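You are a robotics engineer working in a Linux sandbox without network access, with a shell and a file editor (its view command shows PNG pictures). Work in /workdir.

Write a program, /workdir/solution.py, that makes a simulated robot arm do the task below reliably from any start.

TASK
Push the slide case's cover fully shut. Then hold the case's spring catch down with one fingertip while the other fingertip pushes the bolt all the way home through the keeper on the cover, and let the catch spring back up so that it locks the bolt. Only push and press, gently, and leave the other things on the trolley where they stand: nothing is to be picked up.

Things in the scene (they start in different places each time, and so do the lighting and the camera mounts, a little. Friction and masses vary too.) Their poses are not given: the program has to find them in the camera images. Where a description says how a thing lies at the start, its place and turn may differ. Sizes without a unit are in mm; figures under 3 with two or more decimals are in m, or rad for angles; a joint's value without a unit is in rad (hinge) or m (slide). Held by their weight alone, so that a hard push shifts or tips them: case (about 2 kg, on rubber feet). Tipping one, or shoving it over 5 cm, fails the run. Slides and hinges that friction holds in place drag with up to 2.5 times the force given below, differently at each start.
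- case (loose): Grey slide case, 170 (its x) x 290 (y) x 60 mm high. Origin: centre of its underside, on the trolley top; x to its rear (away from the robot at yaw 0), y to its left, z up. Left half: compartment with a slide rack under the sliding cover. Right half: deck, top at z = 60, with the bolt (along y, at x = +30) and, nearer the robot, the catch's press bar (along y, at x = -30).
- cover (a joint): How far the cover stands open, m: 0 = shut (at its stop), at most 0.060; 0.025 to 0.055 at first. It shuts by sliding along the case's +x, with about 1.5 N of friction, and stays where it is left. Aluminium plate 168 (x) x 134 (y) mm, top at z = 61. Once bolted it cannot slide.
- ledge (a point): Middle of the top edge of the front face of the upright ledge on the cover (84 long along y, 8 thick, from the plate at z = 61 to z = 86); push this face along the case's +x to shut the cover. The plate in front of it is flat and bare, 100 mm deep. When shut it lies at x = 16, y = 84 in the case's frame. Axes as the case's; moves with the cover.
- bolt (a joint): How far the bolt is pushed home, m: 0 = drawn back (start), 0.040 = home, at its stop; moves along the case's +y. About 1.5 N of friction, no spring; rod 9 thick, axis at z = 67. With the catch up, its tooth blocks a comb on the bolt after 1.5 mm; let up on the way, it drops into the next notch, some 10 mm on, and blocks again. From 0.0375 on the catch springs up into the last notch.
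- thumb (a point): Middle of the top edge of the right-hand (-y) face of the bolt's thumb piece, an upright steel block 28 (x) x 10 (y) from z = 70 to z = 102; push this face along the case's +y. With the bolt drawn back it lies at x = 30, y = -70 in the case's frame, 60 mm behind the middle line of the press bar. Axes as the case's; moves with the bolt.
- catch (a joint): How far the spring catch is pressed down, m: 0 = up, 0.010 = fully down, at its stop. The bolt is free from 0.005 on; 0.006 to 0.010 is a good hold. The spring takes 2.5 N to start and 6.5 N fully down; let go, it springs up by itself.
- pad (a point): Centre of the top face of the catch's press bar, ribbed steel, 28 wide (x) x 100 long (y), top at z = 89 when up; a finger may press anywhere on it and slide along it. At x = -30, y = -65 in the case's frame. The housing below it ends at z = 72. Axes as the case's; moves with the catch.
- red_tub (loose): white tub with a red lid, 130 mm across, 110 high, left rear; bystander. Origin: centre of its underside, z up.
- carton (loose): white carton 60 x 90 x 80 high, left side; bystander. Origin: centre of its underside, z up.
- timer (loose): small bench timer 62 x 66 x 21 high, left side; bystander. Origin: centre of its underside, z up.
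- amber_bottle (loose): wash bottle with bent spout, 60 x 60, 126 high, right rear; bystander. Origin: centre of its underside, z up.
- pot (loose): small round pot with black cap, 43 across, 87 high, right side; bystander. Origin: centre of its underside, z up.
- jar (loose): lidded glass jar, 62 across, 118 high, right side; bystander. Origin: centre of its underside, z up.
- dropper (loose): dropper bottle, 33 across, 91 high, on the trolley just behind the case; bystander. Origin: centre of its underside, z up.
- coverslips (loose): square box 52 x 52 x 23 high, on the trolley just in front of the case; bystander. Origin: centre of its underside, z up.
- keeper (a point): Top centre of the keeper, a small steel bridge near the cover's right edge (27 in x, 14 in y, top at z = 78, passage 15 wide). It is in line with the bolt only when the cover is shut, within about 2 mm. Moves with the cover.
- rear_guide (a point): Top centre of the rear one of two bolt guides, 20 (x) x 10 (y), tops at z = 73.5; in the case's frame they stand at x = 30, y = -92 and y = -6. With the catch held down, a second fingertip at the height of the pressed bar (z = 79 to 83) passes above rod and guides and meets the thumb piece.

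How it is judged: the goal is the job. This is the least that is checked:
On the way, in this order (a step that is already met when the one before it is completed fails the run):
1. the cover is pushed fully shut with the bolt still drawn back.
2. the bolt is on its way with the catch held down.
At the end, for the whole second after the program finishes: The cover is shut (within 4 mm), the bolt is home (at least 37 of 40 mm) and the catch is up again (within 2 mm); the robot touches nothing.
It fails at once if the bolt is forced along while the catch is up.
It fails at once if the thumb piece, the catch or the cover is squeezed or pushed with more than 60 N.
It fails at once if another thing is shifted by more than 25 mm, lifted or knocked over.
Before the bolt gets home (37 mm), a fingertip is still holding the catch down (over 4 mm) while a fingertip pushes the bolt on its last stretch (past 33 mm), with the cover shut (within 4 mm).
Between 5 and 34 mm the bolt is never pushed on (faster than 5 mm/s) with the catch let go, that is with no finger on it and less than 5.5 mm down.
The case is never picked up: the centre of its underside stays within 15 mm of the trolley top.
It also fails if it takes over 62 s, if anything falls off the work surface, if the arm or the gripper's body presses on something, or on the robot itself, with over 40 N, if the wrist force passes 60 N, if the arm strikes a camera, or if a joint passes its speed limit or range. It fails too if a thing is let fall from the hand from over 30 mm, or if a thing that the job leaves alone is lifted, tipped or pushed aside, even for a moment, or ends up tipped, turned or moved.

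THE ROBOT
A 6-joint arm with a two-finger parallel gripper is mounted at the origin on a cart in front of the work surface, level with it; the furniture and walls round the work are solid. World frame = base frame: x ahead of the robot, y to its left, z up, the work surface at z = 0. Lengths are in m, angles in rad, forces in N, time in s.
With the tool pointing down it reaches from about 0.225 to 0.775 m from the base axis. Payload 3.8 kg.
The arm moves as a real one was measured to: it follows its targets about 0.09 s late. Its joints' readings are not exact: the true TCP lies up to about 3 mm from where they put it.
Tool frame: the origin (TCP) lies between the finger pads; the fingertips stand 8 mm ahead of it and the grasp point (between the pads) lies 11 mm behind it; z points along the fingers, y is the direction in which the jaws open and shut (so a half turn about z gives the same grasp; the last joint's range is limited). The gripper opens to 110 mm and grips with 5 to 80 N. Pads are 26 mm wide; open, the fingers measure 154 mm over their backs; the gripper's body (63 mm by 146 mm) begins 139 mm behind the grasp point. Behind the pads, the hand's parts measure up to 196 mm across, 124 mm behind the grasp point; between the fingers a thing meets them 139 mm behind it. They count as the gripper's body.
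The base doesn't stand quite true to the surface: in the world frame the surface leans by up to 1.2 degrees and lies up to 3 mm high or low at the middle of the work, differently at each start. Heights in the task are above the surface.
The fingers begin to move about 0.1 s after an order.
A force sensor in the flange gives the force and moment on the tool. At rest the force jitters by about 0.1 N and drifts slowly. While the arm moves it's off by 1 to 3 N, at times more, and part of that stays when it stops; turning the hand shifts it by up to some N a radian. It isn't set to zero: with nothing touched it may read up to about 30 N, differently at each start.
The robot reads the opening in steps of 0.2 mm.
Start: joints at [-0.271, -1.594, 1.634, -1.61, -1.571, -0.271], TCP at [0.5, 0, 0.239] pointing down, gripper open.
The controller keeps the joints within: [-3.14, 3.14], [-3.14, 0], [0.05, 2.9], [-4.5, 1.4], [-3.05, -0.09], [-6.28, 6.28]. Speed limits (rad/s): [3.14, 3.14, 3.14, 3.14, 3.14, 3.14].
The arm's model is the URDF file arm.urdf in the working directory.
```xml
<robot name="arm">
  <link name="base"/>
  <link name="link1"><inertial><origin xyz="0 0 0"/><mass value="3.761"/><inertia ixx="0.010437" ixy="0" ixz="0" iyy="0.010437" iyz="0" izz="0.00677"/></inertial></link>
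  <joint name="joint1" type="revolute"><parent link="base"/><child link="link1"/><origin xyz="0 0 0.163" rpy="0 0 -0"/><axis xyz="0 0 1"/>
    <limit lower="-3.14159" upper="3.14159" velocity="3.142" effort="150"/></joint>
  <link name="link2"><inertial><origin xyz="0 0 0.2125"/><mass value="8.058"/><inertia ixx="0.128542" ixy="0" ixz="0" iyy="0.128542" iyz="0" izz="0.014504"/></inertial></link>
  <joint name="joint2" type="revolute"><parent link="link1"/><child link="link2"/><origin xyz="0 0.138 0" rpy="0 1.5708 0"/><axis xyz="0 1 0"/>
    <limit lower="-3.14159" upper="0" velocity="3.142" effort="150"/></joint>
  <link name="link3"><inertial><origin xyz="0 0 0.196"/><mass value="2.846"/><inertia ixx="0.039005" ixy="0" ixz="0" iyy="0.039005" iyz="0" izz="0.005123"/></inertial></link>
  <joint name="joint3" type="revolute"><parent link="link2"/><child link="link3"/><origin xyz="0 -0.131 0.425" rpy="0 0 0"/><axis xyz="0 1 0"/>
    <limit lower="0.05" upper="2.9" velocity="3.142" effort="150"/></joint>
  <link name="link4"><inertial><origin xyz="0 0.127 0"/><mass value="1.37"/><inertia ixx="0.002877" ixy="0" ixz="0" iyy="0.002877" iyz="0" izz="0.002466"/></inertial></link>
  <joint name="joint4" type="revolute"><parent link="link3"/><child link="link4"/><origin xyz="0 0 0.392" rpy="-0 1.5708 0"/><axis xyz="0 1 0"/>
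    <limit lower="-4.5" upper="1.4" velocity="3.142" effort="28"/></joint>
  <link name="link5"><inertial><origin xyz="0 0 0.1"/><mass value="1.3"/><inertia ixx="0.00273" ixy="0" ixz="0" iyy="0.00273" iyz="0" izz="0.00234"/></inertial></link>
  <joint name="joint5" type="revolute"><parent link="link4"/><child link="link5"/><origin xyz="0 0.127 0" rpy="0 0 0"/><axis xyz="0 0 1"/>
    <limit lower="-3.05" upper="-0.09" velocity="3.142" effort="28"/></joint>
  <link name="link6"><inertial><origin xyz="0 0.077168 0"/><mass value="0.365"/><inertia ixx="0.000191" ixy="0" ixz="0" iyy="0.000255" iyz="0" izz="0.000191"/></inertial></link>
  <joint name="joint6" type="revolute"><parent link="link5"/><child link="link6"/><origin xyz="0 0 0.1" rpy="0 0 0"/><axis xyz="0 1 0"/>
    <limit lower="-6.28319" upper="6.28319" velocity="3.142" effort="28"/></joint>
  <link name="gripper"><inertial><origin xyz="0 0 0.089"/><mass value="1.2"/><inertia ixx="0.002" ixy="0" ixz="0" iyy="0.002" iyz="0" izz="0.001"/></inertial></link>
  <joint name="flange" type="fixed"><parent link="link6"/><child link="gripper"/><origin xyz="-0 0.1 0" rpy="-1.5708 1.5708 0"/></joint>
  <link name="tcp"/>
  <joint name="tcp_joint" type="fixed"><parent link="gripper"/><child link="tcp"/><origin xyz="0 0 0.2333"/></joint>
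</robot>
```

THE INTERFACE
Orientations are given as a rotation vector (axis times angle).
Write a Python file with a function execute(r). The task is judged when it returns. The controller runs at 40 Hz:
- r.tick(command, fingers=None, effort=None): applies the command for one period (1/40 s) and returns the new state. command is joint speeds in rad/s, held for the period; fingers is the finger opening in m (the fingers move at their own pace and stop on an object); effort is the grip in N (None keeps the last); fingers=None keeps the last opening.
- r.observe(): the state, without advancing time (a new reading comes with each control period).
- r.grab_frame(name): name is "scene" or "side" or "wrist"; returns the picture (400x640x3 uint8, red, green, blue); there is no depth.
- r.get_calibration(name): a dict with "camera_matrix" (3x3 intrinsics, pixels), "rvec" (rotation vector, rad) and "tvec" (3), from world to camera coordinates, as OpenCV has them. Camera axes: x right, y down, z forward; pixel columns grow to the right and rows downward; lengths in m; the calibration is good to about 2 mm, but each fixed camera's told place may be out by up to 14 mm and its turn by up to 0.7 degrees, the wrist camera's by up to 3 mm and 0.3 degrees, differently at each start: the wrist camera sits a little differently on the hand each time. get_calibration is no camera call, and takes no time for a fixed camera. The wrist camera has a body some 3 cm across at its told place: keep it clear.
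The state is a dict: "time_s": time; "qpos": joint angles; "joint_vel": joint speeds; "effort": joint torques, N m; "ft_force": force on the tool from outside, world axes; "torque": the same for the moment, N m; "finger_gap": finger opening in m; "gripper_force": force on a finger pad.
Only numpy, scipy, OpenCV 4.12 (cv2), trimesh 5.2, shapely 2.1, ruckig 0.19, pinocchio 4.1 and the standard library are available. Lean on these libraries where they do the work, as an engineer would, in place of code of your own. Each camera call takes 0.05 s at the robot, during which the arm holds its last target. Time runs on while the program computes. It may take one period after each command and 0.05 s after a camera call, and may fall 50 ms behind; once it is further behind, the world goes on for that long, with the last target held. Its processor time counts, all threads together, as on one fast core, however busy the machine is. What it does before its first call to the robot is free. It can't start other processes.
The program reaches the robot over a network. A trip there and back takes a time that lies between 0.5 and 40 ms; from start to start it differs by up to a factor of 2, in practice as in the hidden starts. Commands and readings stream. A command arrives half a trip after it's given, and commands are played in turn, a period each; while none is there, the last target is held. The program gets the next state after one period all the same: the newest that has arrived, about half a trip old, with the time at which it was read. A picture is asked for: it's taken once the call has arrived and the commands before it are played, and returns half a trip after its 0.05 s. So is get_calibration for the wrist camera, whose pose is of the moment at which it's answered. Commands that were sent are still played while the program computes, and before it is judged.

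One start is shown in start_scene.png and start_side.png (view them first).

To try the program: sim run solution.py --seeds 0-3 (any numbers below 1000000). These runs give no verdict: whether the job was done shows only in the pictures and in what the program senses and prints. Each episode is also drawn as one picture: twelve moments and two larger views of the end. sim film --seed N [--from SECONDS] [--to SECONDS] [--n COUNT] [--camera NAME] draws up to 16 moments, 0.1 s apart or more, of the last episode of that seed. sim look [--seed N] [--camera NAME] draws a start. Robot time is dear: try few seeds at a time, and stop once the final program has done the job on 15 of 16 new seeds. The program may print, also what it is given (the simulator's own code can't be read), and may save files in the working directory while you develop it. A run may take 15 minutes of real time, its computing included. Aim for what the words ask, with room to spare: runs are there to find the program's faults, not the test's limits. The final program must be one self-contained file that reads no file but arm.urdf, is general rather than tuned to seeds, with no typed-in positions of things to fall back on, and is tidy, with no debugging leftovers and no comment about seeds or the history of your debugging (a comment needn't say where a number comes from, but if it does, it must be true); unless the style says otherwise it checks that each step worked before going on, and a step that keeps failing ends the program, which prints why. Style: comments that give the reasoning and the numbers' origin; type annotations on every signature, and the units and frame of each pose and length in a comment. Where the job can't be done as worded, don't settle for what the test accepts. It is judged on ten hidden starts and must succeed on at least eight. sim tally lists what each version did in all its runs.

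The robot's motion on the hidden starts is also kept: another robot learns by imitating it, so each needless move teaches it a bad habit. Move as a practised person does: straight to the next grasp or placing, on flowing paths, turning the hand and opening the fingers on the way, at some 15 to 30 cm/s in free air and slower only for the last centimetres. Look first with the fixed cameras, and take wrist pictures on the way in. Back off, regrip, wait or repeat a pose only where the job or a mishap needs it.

View /workdir/start_scene.png

View /workdir/start_side.png

```bash
cd /workdir; ls -la; sim --help; sim run --help; sim look --help; sim film --help; nproc; which python python3; python3 -c "import cv2, pinocchio, ruckig, scipy; print('ok')"; python3 -c "import matplotlib"
```

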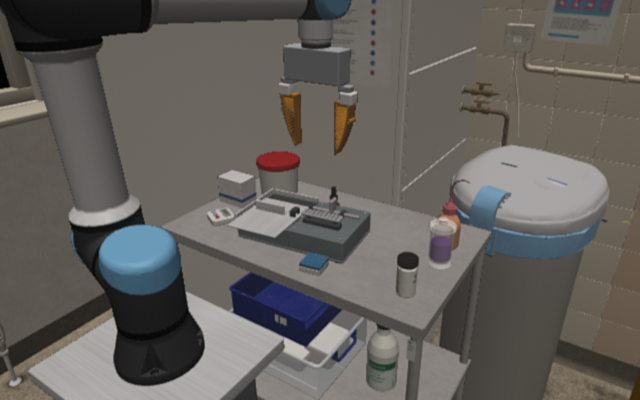

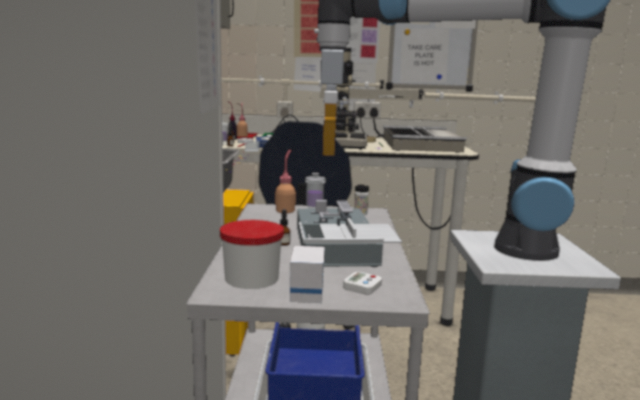

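```text
total 592
drwxr-xr-x  3 agent agent   4096 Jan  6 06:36 .
drwxr-xr-x 23 root  root    4096 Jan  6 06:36 ..
-rw-r--r--  1 agent agent   2853 Jan  1  1970 arm.urdf
drwxr-xr-x  2 agent agent   4096 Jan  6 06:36 pics
-rw-r--r--  1 agent agent 295659 Jan  1  1970 start_scene.png
-rw-r--r--  1 agent agent 287467 Jan  1  1970 start_side.png
usage: sim [-h] {run,look,film,tally} ...

positional arguments:
  {run,look,film,tally}

options:
  -h, --help            show this help message and exit
usage: sim run [-h] [--seeds SEEDS] [--film] program

positional arguments:
  program

options:
  -h, --help     show this help message and exit
  --seeds SEEDS
  --film
usage: sim look [-h] [--seed SEED] [--camera CAMERA]

options:
  -h, --help       show this help message and exit
  --seed SEED
  --camera CAMERA
usage: sim film [-h] [--seed SEED] [--from START] [--to STOP] [--n N]
                [--camera CAMERA]

options:
  -h, --help       show this help message and exit
  --seed SEED
  --from START
  --to STOP
  --n N
  --camera CAMERA
4
/bin/python
/bin/python3
ok
Traceback (most recent call last):
  File "<string>", line 1, in <module>
    import matplotlib
ModuleNotFoundError: No module named 'matplotlib'
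```

```bash
cd /workdir; sim look --seed 0 --camera wrist; sim look --seed 1 --camera wrist;  sim look --seed 1; sim look --seed 2 --camera scene; ls pics; sim tally
```

```text
picture: /workdir/pics/look_1.png
picture: /workdir/pics/look_2.png
picture: /workdir/pics/look_3.png
picture: /workdir/pics/look_4.png
look_1.png
look_2.png
look_3.png
look_4.png
no runs yet
```

View /workdir/pics/look_1.png

View /workdir/pics/look_2.png

View /workdir/pics/look_3.png

View /workdir/pics/look_4.png

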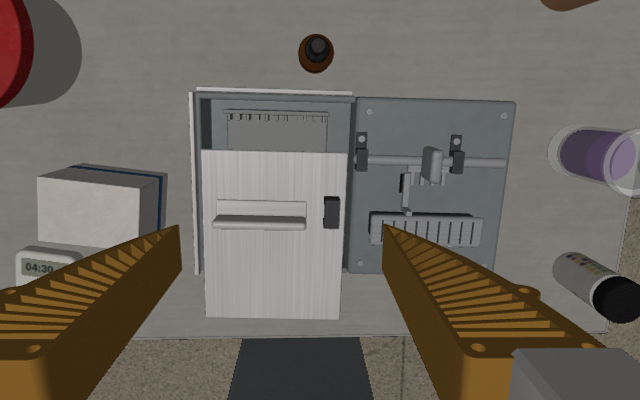

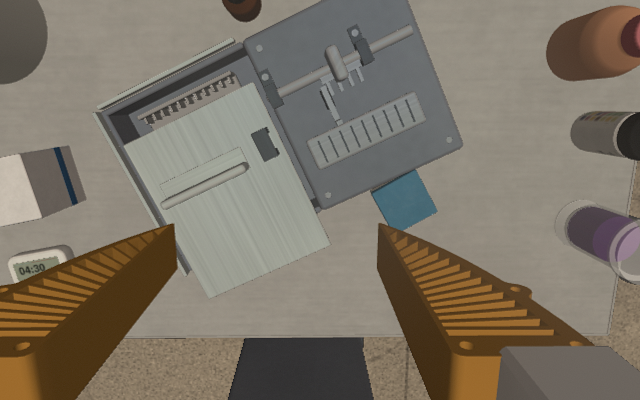

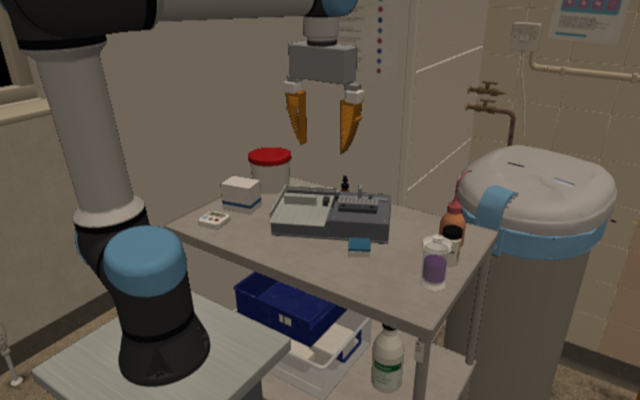

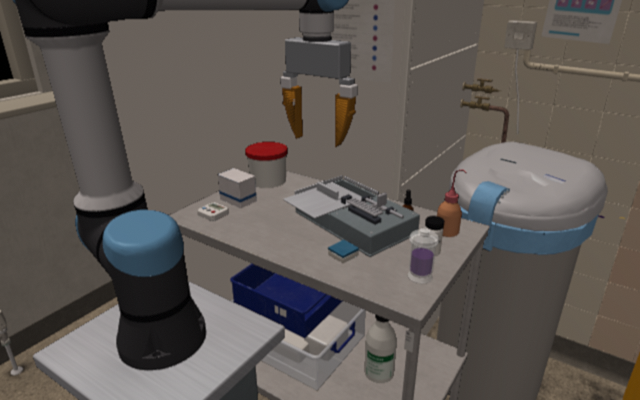

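```bash
cd /workdir; mkdir -p data; cat > probe.py <<'E'
import numpy as np, pickle, glob, time
def execute(r):
    d={'state':r.observe()}
    for n in ('scene','side','wrist'):
        d[n]=r.grab_frame(n); d[n+'_cal']=r.get_calibration(n)
    k=len(glob.glob('data/start_*.pkl'))
    pickle.dump(d,open(f'data/start_{k}_{int(time.time()*1000)%100000}.pkl','wb'))
    print(k,d['state'],d['wrist_cal'],d['scene_cal'],d['side_cal'],r.observe()['time_s'])
E
sim run probe.py --seeds 0-7; ls data pics
```

```text
seed 0: ran (1.45 s)
  peaks (forces smoothed over 0.04 s; joint_speed as a share of its limit): {'wrist_N': 0.03, 'joint_speed': 0.0}
  printed:
    2 {'time_s': 0.0, 'qpos': array([-0.271296, -1.594296,  1.6338  , -1.610304, -1.5708  , -0.271308]), 'joint_vel': array([ 4.48891191e-04, -2.34033953e-04, -1.27690796e-03, -2.02751818e-04,
           -1.24310616e-03,  3.97331602e-06]), 'effort': array([-3.04356126e-01, -2.33145699e+01, -2.45636522e+01, -2.81246928e+00,
           -2.82920188e-02,  1.46218392e-03]), 'ft_force': array([ 2.36390992,  4.08011314, -6.80463363]), 'torque': array([ 0.20187504, -0.10105495,  0.01024901]), 'gripper_force': 0.0, 'finger_gap': 0.110584} {'camera_matrix': array([[424.79309142,   0.        , 308.27309699],
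           [  0.        , 424.79309142, 200.28488617],
           [  0.        ,   0.        ,   1.        ]]), 'rvec': array([-2.09906675,  2.0979414 ,  0.24369032]), 'tvec': array([-0.01701757,  0.45572054,  0.5731061 ])} {'camera_matrix': array([[478.23983256,   0.        , 330.56604316],
           [  0.        , 478.23983256, 195.8788343 ],
           [  0.        ,   0.        ,   1.        ]]), 'rvec': array([ 1.78723971, -1.01665116,  0.59080894]), 'tvec': array([-0.28817156,  0.27322354,  0.85762993])} {'camera_matrix': array([[529.69169756,   0.        , 310.96998068],
           [  0.        , 529.69169756, 202.7894606 ],
           [  0.        ,   0.        ,   1.        ]]), 'rvec': array([ 0.02560668, -2.48061229,  1.8915718 ]), 'tvec': array([0.52179576, 0.08150487, 1.32911276])} 0.15
seed 1: ran (1.45 s)
  peaks (forces smoothed over 0.04 s; joint_speed as a share of its limit): {'wrist_N': 0.03, 'joint_speed': 0.0}
  printed:
    1 {'time_s': 0.0, 'qpos': array([-0.271296, -1.594296,  1.6338  , -1.610304, -1.5708  , -0.271296]), 'joint_vel': array([-5.64393846e-04, -9.51225434e-05, -4.10929047e-04, -4.62999232e-04,
            1.47292351e-03,  1.06687581e-03]), 'effort': array([-1.30617715e-01, -2.27893463e+01, -2.46036892e+01, -2.84431067e+00,
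            1.79944662e-02,  3.45176624e-03]), 'ft_force': array([ 0.47959221, -4.22003297, -1.76357976]), 'torque': array([-0.0231116 , -0.02611381,  0.06760866]), 'gripper_force': 0.0, 'finger_gap': 0.110584} {'camera_matrix': array([[424.79309142,   0.        , 308.27309699],
           [  0.        , 424.79309142, 200.28488617],
           [  0.        ,   0.        ,   1.        ]]), 'rvec': array([-2.09906635,  2.09794171,  0.24369051]), 'tvec': array([-0.01701995,  0.45572112,  0.57310275])} {'camera_matrix': array([[478.23983256,   0.        , 330.56604316],
           [  0.        , 478.23983256, 195.8788343 ],
           [  0.        ,   0.        ,   1.        ]]), 'rvec': array([ 1.82068537, -0.99506495,  0.60632308]), 'tvec': array([-0.2900775 ,  0.28049684,  0.83148582])} {'camera_matrix': array([[529.69169756,   0.        , 310.96998068],
           [  0.        , 529.69169756, 202.7894606 ],
           [  0.        ,   0.        ,   1.        ]]), 'rvec': array([-0.02036511,  2.49874765, -1.89585925]), 'tvec': array([0.51428797, 0.08529636, 1.35198742])} 0.15
seed 2: ran (1.45 s)
  peaks (forces smoothed over 0.04 s; joint_speed as a share of its limit): {'wrist_N': 0.02, 'joint_speed': 0.0}
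  printed:
    0 {'time_s': 0.0, 'qpos': array([-0.271296, -1.594296,  1.6338  , -1.610304, -1.5708  , -0.271296]), 'joint_vel': array([-1.17191557e-04, -2.68192274e-04,  1.04630557e-03, -2.40533632e-05,
            1.47133018e-03, -9.32061874e-04]), 'effort': array([-3.41135132e-01, -2.34507013e+01, -2.45520343e+01, -2.80452671e+00,
           -3.78140184e-02, -2.62952992e-03]), 'ft_force': array([-0.1808857 , -1.33649532, -5.92746554]), 'torque': array([-0.07947494,  0.00937446,  0.00126329]), 'gripper_force': 0.0, 'finger_gap': 0.110584} {'camera_matrix': array([[424.79309142,   0.        , 308.27309699],
           [  0.        , 424.79309142, 200.28488617],
           [  0.        ,   0.        ,   1.        ]]), 'rvec': array([-2.09906639,  2.09794141,  0.24369079]), 'tvec': array([-0.01702612,  0.45572645,  0.57310163])} {'camera_matrix': array([[478.23983256,   0.        , 330.56604316],
           [  0.        , 478.23983256, 195.8788343 ],
           [  0.        ,   0.        ,   1.        ]]), 'rvec': array([ 1.8059487 , -0.9853692 ,  0.61514429]), 'tvec': array([-0.28967433,  0.25584201,  0.85817948])} {'camera_matrix': array([[529.69169756,   0.        , 310.96998068],
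           [  0.        , 529.69169756, 202.7894606 ],
           [  0.        ,   0.        ,   1.        ]]), 'rvec': array([-1.16927179e-03, -2.48266249e+00,  1.86096193e+00]), 'tvec': array([0.55149052, 0.06608556, 1.33616903])} 0.15
seed 3: ran (1.45 s)
  peaks (forces smoothed over 0.04 s; joint_speed as a share of its limit): {'wrist_N': 0.03, 'joint_speed': 0.0}
  printed:
    3 {'time_s': 0.0, 'qpos': array([-0.271296, -1.594296,  1.6338  , -1.610304, -1.5708  , -0.271296]), 'joint_vel': array([-0.00052358,  0.00050974, -0.00024762,  0.0008405 , -0.0004733 ,
           -0.00044172]), 'effort': array([ 3.69247092e-02, -2.42203724e+01, -2.44871347e+01, -2.75299869e+00,
           -2.68877782e-02, -5.23944940e-04]), 'ft_force': array([2.0262697 , 0.21421955, 0.62355998]), 'torque': array([-0.00142806, -0.01990064, -0.00137612]), 'gripper_force': 0.0, 'finger_gap': 0.110584} {'camera_matrix': array([[424.79309142,   0.        , 308.27309699],
           [  0.        , 424.79309142, 200.28488617],
           [  0.        ,   0.        ,   1.        ]]), 'rvec': array([-2.09906627,  2.09794188,  0.24369012]), 'tvec': array([-0.0170203 ,  0.45572215,  0.57310421])} {'camera_matrix': array([[478.23983256,   0.        , 330.56604316],
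           [  0.        , 478.23983256, 195.8788343 ],
           [  0.        ,   0.        ,   1.        ]]), 'rvec': array([ 1.82745249, -0.92872396,  0.64629888]), 'tvec': array([-0.28341011,  0.24998598,  0.84306876])} {'camera_matrix': array([[529.69169756,   0.        , 310.96998068],
           [  0.        , 529.69169756, 202.7894606 ],
           [  0.        ,   0.        ,   1.        ]]), 'rvec': array([ 0.05634043, -2.4833712 ,  1.88761714]), 'tvec': array([0.52701075, 0.08906196, 1.33222737])} 0.15
seed 4: ran (1.45 s)
  peaks (forces smoothed over 0.04 s; joint_speed as a share of its limit): {'wrist_N': 0.03, 'joint_speed': 0.0}
  printed:
    6 {'time_s': 0.0, 'qpos': array([-0.271296, -1.594296,  1.6338  , -1.610304, -1.5708  , -0.271296]), 'joint_vel': array([-1.58823303e-04,  2.19438473e-04, -6.36504327e-04, -1.18067214e-05,
           -1.03619872e-03,  3.24634211e-04]), 'effort': array([-1.94882240e-02, -2.30239695e+01, -2.45891646e+01, -2.82948541e+00,
            1.38104923e-02, -2.00529720e-03]), 'ft_force': array([-5.29510997, -0.6451559 , -1.48541722]), 'torque': array([-0.02871804,  0.17332075,  0.03787411]), 'gripper_force': 0.0, 'finger_gap': 0.110584} {'camera_matrix': array([[424.79309142,   0.        , 308.27309699],
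           [  0.        , 424.79309142, 200.28488617],
           [  0.        ,   0.        ,   1.        ]]), 'rvec': array([-2.09906653,  2.09794163,  0.24369055]), 'tvec': array([-0.01701887,  0.45571972,  0.57310199])} {'camera_matrix': array([[478.23983256,   0.        , 330.56604316],
           [  0.        , 478.23983256, 195.8788343 ],
           [  0.        ,   0.        ,   1.        ]]), 'rvec': array([ 1.85257467, -1.0081443 ,  0.61109494]), 'tvec': array([-0.28760598,  0.27483223,  0.85424206])} {'camera_matrix': array([[529.69169756,   0.        , 310.96998068],
           [  0.        , 529.69169756, 202.7894606 ],
           [  0.        ,   0.        ,   1.        ]]), 'rvec': array([-0.10014962,  2.48482147, -1.91182321]), 'tvec': array([0.53884137, 0.12590879, 1.33456275])} 0.15
seed 5: ran (1.45 s)
  peaks (forces smoothed over 0.04 s; joint_speed as a share of its limit): {'wrist_N': 0.03, 'joint_speed': 0.0}
  printed:
    4 {'time_s': 0.0, 'qpos': array([-0.271296, -1.594296,  1.6338  , -1.610304, -1.5708  , -0.271308]), 'joint_vel': array([ 3.15632855e-04,  1.09026020e-03, -1.06235865e-03, -7.63759314e-04,
           -4.60706591e-04, -9.78487112e-05]), 'effort': array([-4.68763899e-01, -2.32602512e+01, -2.45721518e+01, -2.81353266e+00,
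           -4.77370704e-02,  1.72633113e-03]), 'ft_force': array([ 0.74092569, -4.72890135, -0.99433516]), 'torque': array([-0.26598429, -0.02574663, -0.08374429]), 'gripper_force': 0.0, 'finger_gap': 0.110584} {'camera_matrix': array([[424.79309142,   0.        , 308.27309699],
           [  0.        , 424.79309142, 200.28488617],
           [  0.        ,   0.        ,   1.        ]]), 'rvec': array([-2.0990665 ,  2.09794166,  0.24369029]), 'tvec': array([-0.01702467,  0.45572627,  0.57310384])} {'camera_matrix': array([[478.23983256,   0.        , 330.56604316],
           [  0.        , 478.23983256, 195.8788343 ],
           [  0.        ,   0.        ,   1.        ]]), 'rvec': array([ 1.78042773, -0.99454073,  0.61597895]), 'tvec': array([-0.27807024,  0.28683701,  0.8258067 ])} {'camera_matrix': array([[529.69169756,   0.        , 310.96998068],
           [  0.        , 529.69169756, 202.7894606 ],
           [  0.        ,   0.        ,   1.        ]]), 'rvec': array([-0.01518835, -2.50505755,  1.86428944]), 'tvec': array([0.52430464, 0.05963655, 1.33619819])} 0.15
seed 6: ran (1.45 s)
  peaks (forces smoothed over 0.04 s; joint_speed as a share of its limit): {'wrist_N': 0.04, 'joint_speed': 0.0}
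  printed:
    5 {'time_s': 0.0, 'qpos': array([-0.271308, -1.594296,  1.6338  , -1.610304, -1.5708  , -0.271296]), 'joint_vel': array([-0.00055231,  0.0008798 , -0.00022183, -0.00016854, -0.00047397,
            0.00039478]), 'effort': array([-2.36525599e-01, -2.28404905e+01, -2.46028008e+01, -2.83739237e+00,
            4.39541456e-03,  1.61778156e-03]), 'ft_force': array([-1.9385059 ,  5.57665953,  0.58247841]), 'torque': array([0.18215637, 0.03917045, 0.181029  ]), 'gripper_force': 0.0, 'finger_gap': 0.110584} {'camera_matrix': array([[424.79309142,   0.        , 308.27309699],
           [  0.        , 424.79309142, 200.28488617],
           [  0.        ,   0.        ,   1.        ]]), 'rvec': array([-2.09906625,  2.09794175,  0.24369063]), 'tvec': array([-0.01701965,  0.45572096,  0.57310291])} {'camera_matrix': array([[478.23983256,   0.        , 330.56604316],
           [  0.        , 478.23983256, 195.8788343 ],
           [  0.        ,   0.        ,   1.        ]]), 'rvec': array([ 1.81178132, -1.0080409 ,  0.59464243]), 'tvec': array([-0.27291948,  0.31161032,  0.8391856 ])} {'camera_matrix': array([[529.69169756,   0.        , 310.96998068],
           [  0.        , 529.69169756, 202.7894606 ],
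           [  0.        ,   0.        ,   1.        ]]), 'rvec': array([ 0.03833645, -2.50870973,  1.87756467]), 'tvec': array([0.51789144, 0.0849419 , 1.34452987])} 0.15
seed 7: ran (1.45 s)
  peaks (forces smoothed over 0.04 s; joint_speed as a share of its limit): {'wrist_N': 0.03, 'joint_speed': 0.0}
  printed:
    7 {'time_s': 0.0, 'qpos': array([-0.271296, -1.594296,  1.6338  , -1.610304, -1.5708  , -0.271308]), 'joint_vel': array([-3.80361291e-04,  7.92480252e-05,  7.72339186e-05,  8.84918353e-05,
            1.04564154e-03, -5.09858426e-04]), 'effort': array([-3.48106751e-01, -2.36613434e+01, -2.45360422e+01, -2.78264502e+00,
           -5.06523900e-02, -5.13665484e-03]), 'ft_force': array([ 1.2010123 , -3.88900293,  0.37552413]), 'torque': array([-0.08612179, -0.02582562,  0.04460892]), 'gripper_force': 0.0, 'finger_gap': 0.110584} {'camera_matrix': array([[424.79309142,   0.        , 308.27309699],
           [  0.        , 424.79309142, 200.28488617],
           [  0.        ,   0.        ,   1.        ]]), 'rvec': array([-2.09906654,  2.09794149,  0.24369027]), 'tvec': array([-0.01702046,  0.45571917,  0.57309819])} {'camera_matrix': array([[478.23983256,   0.        , 330.56604316],
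           [  0.        , 478.23983256, 195.8788343 ],
           [  0.        ,   0.        ,   1.        ]]), 'rvec': array([ 1.75832851, -1.00552701,  0.63301929]), 'tvec': array([-0.29048218,  0.27750303,  0.84403958])} {'camera_matrix': array([[529.69169756,   0.        , 310.96998068],
           [  0.        , 529.69169756, 202.7894606 ],
           [  0.        ,   0.        ,   1.        ]]), 'rvec': array([ 0.06192365, -2.48503293,  1.89656764]), 'tvec': array([0.52558259, 0.10139243, 1.30917591])} 0.15
8 run
data:
start_0_24807.pkl
start_1_24819.pkl
start_2_24938.pkl
start_3_25712.pkl
start_4_28945.pkl
start_5_29062.pkl
start_6_29084.pkl
start_7_29996.pkl

pics:
look_1.png
look_2.png
look_3.png
look_4.png
```

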